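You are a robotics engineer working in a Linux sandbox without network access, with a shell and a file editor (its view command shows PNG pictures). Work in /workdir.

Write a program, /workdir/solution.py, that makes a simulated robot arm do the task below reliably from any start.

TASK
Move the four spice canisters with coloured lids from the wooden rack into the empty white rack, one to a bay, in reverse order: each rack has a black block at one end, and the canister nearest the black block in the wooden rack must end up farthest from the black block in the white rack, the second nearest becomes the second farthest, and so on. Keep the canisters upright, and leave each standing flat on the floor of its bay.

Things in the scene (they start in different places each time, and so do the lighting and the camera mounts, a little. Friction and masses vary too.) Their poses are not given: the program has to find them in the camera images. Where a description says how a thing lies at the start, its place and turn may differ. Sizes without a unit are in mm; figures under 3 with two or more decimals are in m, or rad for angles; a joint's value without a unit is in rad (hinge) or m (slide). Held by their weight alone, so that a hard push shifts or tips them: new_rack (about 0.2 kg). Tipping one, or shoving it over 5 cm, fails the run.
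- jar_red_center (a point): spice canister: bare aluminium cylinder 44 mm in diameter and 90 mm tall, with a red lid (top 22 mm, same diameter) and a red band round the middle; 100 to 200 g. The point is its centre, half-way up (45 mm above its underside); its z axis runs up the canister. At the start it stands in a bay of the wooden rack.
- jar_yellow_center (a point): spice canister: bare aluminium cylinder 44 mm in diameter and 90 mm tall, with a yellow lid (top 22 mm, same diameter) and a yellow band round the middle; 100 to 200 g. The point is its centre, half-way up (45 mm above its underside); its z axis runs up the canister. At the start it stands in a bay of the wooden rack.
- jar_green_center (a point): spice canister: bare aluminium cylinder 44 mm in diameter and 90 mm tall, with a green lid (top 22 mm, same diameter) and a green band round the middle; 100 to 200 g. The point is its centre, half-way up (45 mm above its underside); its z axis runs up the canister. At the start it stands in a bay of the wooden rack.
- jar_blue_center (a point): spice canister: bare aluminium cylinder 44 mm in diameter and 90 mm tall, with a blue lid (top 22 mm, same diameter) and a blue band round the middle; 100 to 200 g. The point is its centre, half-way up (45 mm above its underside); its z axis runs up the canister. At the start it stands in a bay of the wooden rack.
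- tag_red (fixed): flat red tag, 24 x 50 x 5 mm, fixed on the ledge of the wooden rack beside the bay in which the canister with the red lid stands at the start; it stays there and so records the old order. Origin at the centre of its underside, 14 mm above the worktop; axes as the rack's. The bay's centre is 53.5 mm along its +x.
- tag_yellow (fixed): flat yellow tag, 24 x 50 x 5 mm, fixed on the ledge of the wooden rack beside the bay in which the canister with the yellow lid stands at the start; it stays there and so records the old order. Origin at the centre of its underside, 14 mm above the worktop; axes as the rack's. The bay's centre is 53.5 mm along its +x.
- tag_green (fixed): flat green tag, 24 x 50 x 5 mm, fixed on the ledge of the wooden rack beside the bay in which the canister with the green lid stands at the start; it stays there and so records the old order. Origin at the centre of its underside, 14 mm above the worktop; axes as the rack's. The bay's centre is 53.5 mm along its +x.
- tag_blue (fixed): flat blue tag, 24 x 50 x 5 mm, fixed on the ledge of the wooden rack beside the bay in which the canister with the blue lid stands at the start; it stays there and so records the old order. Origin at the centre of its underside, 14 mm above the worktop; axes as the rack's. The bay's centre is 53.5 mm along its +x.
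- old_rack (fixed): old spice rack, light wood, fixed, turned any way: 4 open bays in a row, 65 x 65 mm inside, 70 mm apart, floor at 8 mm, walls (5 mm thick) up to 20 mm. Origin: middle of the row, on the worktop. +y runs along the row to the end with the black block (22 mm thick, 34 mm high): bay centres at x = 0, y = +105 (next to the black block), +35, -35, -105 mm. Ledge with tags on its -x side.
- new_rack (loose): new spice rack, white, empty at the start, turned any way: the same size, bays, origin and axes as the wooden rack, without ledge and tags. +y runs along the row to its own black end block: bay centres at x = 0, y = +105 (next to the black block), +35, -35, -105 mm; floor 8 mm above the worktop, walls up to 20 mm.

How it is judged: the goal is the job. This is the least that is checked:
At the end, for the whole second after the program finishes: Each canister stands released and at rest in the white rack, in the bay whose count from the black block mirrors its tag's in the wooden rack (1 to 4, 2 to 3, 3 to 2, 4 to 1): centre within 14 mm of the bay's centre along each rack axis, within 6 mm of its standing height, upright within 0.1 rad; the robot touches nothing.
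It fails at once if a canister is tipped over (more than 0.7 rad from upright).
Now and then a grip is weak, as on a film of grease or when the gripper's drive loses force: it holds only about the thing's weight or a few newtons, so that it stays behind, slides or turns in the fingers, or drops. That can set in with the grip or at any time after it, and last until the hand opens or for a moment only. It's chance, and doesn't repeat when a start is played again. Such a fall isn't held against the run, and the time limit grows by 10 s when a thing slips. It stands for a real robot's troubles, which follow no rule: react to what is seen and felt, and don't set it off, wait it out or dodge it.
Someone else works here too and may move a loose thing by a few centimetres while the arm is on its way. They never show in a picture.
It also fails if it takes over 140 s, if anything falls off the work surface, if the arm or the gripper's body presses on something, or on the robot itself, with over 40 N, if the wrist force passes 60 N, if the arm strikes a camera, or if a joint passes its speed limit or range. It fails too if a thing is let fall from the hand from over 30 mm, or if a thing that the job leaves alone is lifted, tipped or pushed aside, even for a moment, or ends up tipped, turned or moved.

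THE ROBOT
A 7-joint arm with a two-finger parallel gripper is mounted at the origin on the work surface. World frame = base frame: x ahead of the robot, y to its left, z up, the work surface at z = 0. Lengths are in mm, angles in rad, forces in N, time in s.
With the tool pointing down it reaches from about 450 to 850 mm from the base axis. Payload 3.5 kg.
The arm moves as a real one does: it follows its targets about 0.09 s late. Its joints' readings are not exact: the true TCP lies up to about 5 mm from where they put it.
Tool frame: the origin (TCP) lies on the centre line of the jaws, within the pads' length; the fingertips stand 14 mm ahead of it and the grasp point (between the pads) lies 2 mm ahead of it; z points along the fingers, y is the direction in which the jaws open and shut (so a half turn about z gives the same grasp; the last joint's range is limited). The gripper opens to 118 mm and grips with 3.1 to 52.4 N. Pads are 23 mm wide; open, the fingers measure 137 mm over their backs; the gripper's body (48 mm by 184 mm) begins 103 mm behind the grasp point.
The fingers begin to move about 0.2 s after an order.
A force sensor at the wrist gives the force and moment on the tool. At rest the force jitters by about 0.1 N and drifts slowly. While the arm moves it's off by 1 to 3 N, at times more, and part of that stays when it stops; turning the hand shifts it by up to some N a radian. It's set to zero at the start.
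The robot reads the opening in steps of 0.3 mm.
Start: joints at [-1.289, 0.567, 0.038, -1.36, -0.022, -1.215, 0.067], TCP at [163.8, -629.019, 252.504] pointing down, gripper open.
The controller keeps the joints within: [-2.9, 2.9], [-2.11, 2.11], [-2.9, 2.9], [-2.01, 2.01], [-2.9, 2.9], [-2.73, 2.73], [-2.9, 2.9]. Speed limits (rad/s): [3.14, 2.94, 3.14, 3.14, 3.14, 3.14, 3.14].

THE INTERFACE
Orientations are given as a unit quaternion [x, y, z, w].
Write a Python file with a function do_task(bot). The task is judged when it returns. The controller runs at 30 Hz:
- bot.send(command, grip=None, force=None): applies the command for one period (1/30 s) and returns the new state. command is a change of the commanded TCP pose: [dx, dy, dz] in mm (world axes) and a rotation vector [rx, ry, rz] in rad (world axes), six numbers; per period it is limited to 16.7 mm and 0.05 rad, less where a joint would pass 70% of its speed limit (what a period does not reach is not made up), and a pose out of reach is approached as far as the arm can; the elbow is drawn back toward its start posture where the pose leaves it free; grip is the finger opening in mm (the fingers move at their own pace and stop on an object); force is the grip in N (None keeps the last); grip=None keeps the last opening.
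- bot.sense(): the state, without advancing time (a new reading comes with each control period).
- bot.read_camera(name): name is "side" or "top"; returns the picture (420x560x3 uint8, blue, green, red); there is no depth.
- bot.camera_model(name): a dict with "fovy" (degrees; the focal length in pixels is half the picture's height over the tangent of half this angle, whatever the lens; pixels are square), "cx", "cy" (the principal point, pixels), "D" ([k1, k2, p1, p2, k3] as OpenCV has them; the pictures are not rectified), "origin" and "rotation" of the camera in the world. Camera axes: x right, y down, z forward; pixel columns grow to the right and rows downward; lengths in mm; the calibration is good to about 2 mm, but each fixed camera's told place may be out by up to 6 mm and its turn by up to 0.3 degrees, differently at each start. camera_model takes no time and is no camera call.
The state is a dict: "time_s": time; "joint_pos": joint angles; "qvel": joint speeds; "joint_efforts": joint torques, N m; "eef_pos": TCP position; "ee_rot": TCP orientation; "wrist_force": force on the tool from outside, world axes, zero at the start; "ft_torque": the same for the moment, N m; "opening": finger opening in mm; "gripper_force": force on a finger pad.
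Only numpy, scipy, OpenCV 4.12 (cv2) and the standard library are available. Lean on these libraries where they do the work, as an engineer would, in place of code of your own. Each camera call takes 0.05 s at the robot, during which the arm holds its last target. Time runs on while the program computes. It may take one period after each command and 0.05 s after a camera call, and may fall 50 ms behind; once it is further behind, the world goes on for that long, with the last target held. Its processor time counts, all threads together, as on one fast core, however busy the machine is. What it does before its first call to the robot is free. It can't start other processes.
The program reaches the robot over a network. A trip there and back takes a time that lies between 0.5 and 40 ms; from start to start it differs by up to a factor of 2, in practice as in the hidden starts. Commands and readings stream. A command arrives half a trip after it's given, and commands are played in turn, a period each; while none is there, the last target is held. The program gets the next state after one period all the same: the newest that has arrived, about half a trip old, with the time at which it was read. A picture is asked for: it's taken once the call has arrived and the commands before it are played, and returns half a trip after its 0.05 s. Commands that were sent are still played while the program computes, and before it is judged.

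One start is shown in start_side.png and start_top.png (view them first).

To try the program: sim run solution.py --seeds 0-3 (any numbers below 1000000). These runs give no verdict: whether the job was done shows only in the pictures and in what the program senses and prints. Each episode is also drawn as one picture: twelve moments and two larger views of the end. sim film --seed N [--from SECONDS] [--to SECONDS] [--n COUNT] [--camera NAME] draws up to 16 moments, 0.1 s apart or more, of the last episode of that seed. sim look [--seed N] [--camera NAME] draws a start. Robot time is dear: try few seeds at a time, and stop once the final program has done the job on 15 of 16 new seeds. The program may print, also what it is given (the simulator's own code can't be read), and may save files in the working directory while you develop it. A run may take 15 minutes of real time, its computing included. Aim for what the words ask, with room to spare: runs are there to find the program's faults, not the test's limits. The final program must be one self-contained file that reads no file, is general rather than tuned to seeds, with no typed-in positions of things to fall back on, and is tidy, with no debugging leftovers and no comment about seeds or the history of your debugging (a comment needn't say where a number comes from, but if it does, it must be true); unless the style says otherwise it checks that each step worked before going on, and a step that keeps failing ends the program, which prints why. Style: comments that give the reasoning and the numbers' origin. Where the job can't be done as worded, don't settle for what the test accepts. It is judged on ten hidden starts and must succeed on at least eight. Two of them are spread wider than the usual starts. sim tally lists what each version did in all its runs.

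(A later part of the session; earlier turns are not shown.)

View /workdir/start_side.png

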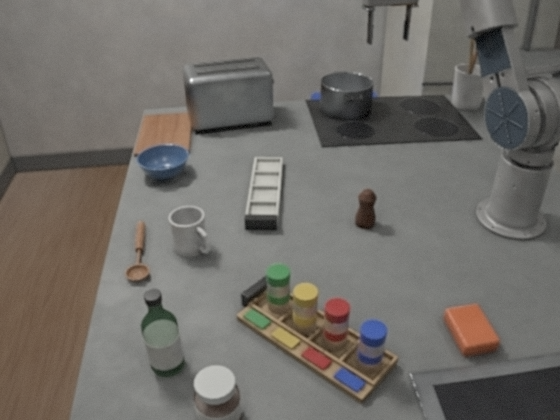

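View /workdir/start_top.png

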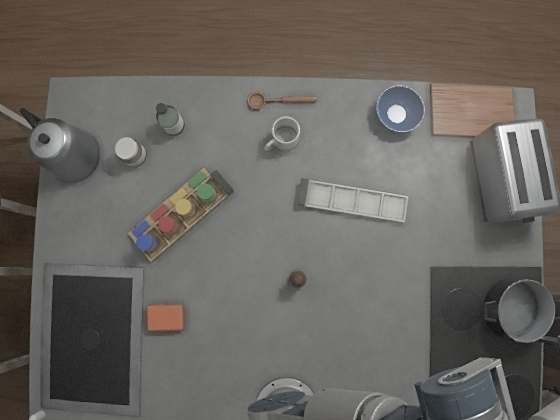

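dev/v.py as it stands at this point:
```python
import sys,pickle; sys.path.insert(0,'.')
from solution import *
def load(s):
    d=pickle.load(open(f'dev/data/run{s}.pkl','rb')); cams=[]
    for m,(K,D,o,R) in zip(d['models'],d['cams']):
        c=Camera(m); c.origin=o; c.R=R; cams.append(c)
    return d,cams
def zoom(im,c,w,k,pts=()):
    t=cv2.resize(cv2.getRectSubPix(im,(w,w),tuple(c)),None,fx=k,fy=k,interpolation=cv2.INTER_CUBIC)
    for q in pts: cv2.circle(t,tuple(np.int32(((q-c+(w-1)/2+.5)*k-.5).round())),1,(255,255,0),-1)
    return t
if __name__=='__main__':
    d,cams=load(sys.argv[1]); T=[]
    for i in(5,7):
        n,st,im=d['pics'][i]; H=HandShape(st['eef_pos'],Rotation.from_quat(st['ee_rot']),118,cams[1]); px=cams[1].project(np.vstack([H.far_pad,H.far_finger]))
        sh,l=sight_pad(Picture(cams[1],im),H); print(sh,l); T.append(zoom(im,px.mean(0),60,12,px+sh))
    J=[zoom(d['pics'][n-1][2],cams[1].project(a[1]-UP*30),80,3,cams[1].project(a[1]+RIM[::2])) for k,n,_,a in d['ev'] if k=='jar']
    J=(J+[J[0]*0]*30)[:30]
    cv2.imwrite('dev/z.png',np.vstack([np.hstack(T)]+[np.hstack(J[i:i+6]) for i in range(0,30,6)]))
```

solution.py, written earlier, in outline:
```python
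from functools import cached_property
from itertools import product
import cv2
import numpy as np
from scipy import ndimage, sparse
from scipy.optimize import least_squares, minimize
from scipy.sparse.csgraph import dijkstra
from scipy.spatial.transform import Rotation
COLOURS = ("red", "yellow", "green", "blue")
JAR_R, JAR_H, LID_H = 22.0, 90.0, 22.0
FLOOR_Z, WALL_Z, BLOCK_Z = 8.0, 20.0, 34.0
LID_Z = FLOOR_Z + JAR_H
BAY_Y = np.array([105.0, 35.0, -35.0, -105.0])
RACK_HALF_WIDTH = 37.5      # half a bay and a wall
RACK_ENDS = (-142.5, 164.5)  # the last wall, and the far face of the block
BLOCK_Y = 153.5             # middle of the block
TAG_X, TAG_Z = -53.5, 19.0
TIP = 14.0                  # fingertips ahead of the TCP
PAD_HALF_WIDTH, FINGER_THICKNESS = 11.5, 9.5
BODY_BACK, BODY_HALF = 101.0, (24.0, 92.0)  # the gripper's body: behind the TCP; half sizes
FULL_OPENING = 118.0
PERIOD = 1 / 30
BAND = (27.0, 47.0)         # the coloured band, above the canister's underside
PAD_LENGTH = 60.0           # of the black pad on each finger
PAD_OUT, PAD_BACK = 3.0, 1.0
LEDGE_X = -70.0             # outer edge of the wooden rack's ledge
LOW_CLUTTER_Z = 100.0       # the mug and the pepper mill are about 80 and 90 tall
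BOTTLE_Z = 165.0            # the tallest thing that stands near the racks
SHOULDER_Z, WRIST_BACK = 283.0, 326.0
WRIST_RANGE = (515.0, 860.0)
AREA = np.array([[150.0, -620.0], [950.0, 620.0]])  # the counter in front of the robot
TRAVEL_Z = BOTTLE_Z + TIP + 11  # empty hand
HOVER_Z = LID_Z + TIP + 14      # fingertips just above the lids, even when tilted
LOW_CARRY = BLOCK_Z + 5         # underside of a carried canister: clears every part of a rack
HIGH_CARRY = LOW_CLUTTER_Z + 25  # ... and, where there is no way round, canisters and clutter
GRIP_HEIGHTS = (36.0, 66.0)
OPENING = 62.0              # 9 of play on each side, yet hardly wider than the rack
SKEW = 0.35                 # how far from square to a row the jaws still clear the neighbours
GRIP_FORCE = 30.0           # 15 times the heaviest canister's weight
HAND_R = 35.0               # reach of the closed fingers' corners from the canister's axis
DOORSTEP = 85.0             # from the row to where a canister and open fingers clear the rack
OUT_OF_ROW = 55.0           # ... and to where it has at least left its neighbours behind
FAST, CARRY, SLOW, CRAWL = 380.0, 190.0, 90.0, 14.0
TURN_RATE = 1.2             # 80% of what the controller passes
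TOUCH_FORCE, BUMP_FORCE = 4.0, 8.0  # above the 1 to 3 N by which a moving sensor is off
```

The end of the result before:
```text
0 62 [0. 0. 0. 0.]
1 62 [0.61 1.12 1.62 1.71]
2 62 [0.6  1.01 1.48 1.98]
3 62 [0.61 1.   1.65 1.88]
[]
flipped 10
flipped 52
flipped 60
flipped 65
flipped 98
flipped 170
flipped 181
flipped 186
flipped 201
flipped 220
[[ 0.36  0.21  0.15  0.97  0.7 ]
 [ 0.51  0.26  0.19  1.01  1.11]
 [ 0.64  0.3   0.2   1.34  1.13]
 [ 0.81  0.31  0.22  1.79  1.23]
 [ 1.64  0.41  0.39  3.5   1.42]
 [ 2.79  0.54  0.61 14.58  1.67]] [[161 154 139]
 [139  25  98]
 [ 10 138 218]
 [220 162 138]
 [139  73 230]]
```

```bash
cd /workdir; python3 - <<'E'
import sys,pickle; sys.path.insert(0,'.')
from solution import *
o=pickle.load(open('dev/data/surv.pkl','rb')); o0=pickle.load(open('dev/data/surv1.pkl','rb'));T=[]
for s in (10,52,60,65,98,170,181,186,201,220,162,138,139):
    print(s,(o[s][1]-o0[s][1]).round(2),(o[s][0][1].origin-o0[s][0][1].origin).round(1))
    t=[]
    for i,n in enumerate(('top','side')):
        im=cv2.imread(f'dev/looks/{n}_{s}.png'); c,r=o[s][0][i],o[s][1]
        for q in c.project(at_height(to_world(r,WALL_POINTS[::3]),20)): cv2.circle(im,tuple(np.int32(q.round())),0,(255,0,255))
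        for l in o[s][3].values(): cv2.circle(im,tuple(np.int32(c.project(l).round())),1,(0,0,0),-1)
        t.append(im[110:400,110:440])
    T.append(np.hstack(t))
T+=[T[0]*0]*2
cv2.imwrite('dev/z.png',np.vstack([np.hstack(T[i:i+3]) for i in range(0,15,3)]))
E
```

View /workdir/dev/z.png

```text
10 [-1.02 -4.08  0.01] [ 2.2  2.2 -1.4]
52 [ 0.23 34.13  0.  ] [ -0.1  -8.6 -11. ]
60 [ -2.73 -22.26   0.  ] [0.8 5.1 6.5]
65 [-2.31 22.52  0.  ] [ 0.4 -5.3 -4.5]
98 [-4.370e+00  1.628e+01  1.000e-02] [ 1.2 -4.6 -1. ]
170 [-6.500e+00  3.297e+01  1.000e-02] [  1.8  -7.5 -10.6]
181 [ 1.6   7.51 -0.  ] [-0.7 -5.   3.1]
186 [ -1.81 -13.8   -0.  ] [-0.1  8.1 -5.1]
201 [ -6.19 -14.82  -0.02] [ -0.2  10.5 -24.9]
220 [-0.2  -3.52  0.  ] [0.1 0.  1.1]
162 [-0.05  0.13  0.  ] [ 0.1 -0.  -0.1]
138 [ 0.08  0.29 -0.  ] [-0.2 -0.2  0.1]
139 [-0.04  0.29  0.  ] [-0.  -0.1 -0. ]
```

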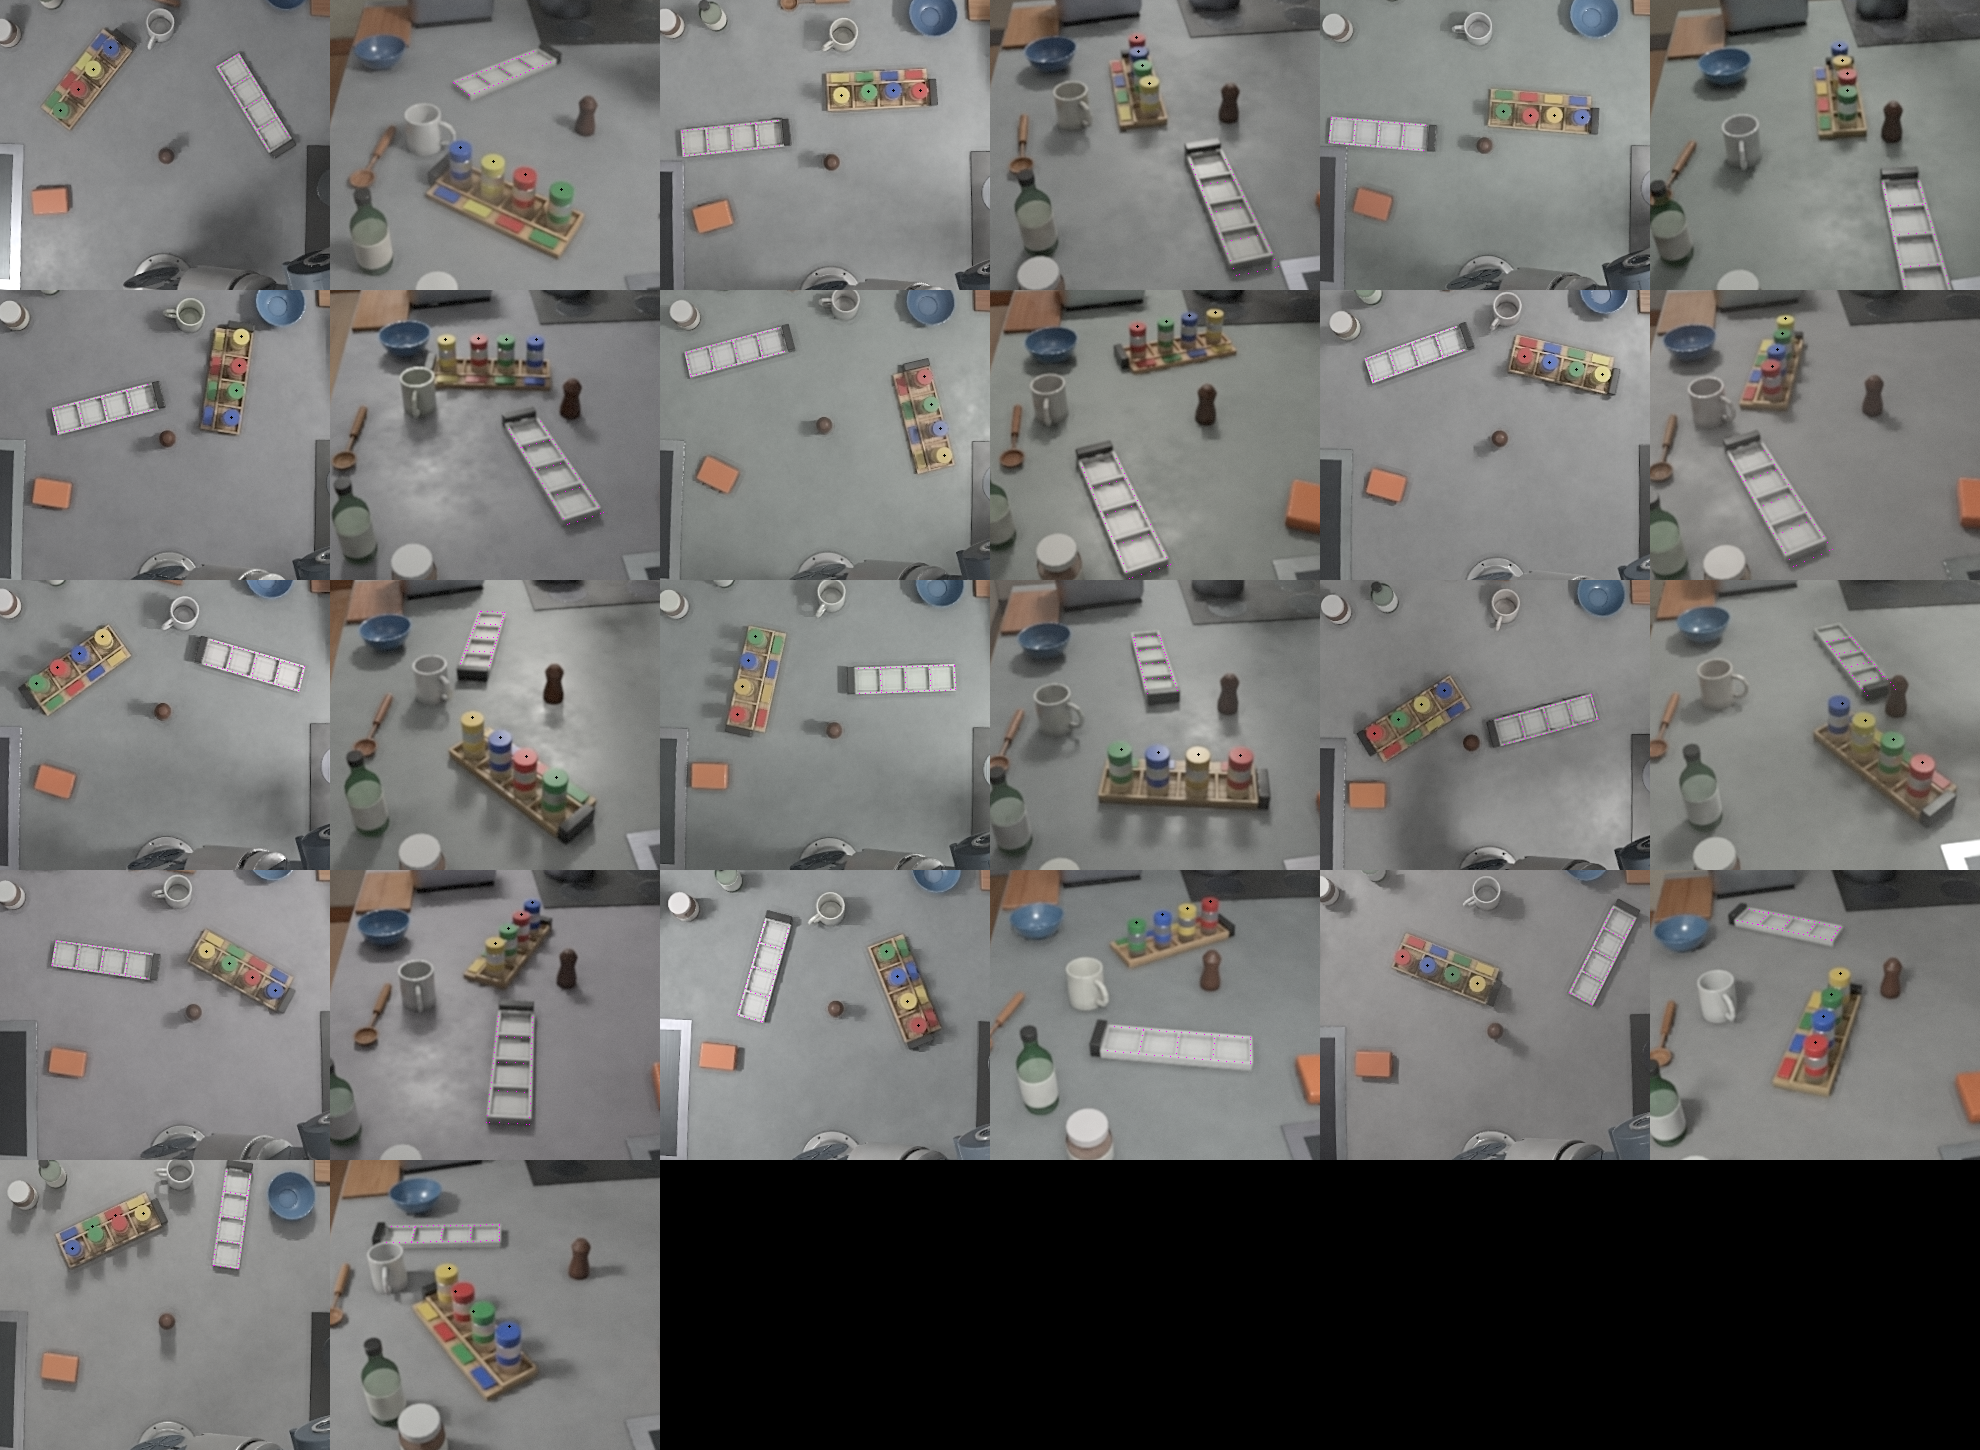

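```bash
cd /workdir; cat > dev/lv.py <<'E'
import sys,pickle; sys.path.insert(0,'dev')
from v import *
o=pickle.load(open('dev/data/surv.pkl','rb')); E=[]
for s,(cams,r,k,L) in enumerate(o):
    P=Picture(cams[1],cv2.imread(f'dev/looks/side_{s}.png'))
    for c,l in L.items(): E.append((distance(cams[1].back_project(sight_jar(P,c,l,20)[0],LID_Z),l),s,c))
E.sort(reverse=True); print([(round(e,1),s,c) for e,s,c in E[:24]],np.percentile([e[0] for e in E],[50,90,99])); T=[]
for e,s,c in E[:16]:
    cams,r,k,L=o[s]; t=[]
    for cam,n in zip(cams,('top','side')):
        p=Picture(cam,cv2.imread(f'dev/looks/{n}_{s}.png'))
        t+=[zoom(i.clip(0,255).astype('u1'),cam.project(L[c]),48,5,cam.project(L[c]+RIM[::2])) for i in(p.image,np.dstack([p.chroma[c]*300]*3))]
    T.append(np.hstack(t))
cv2.imwrite('dev/z.png',np.vstack([np.hstack(T[i:i+2]) for i in range(0,16,2)]))
E
python3 dev/lv.py
```

View /workdir/dev/z.png

```text
[(np.float64(16.7), 139, 'green'), (np.float64(15.7), 139, 'red'), (np.float64(11.4), 139, 'blue'), (np.float64(9.0), 110, 'yellow'), (np.float64(9.0), 52, 'yellow'), (np.float64(8.9), 87, 'green'), (np.float64(8.5), 201, 'blue'), (np.float64(8.4), 139, 'yellow'), (np.float64(6.6), 170, 'red'), (np.float64(6.2), 53, 'yellow'), (np.float64(5.6), 177, 'green'), (np.float64(5.5), 31, 'red'), (np.float64(5.4), 82, 'red'), (np.float64(5.3), 99, 'blue'), (np.float64(5.3), 220, 'yellow'), (np.float64(5.2), 177, 'red'), (np.float64(5.0), 99, 'yellow'), (np.float64(4.9), 214, 'green'), (np.float64(4.8), 201, 'yellow'), (np.float64(4.8), 24, 'blue'), (np.float64(4.7), 24, 'red'), (np.float64(4.6), 89, 'green'), (np.float64(4.6), 152, 'red'), (np.float64(4.4), 219, 'yellow')] [0.73918126 1.86958708 5.83370317]
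```

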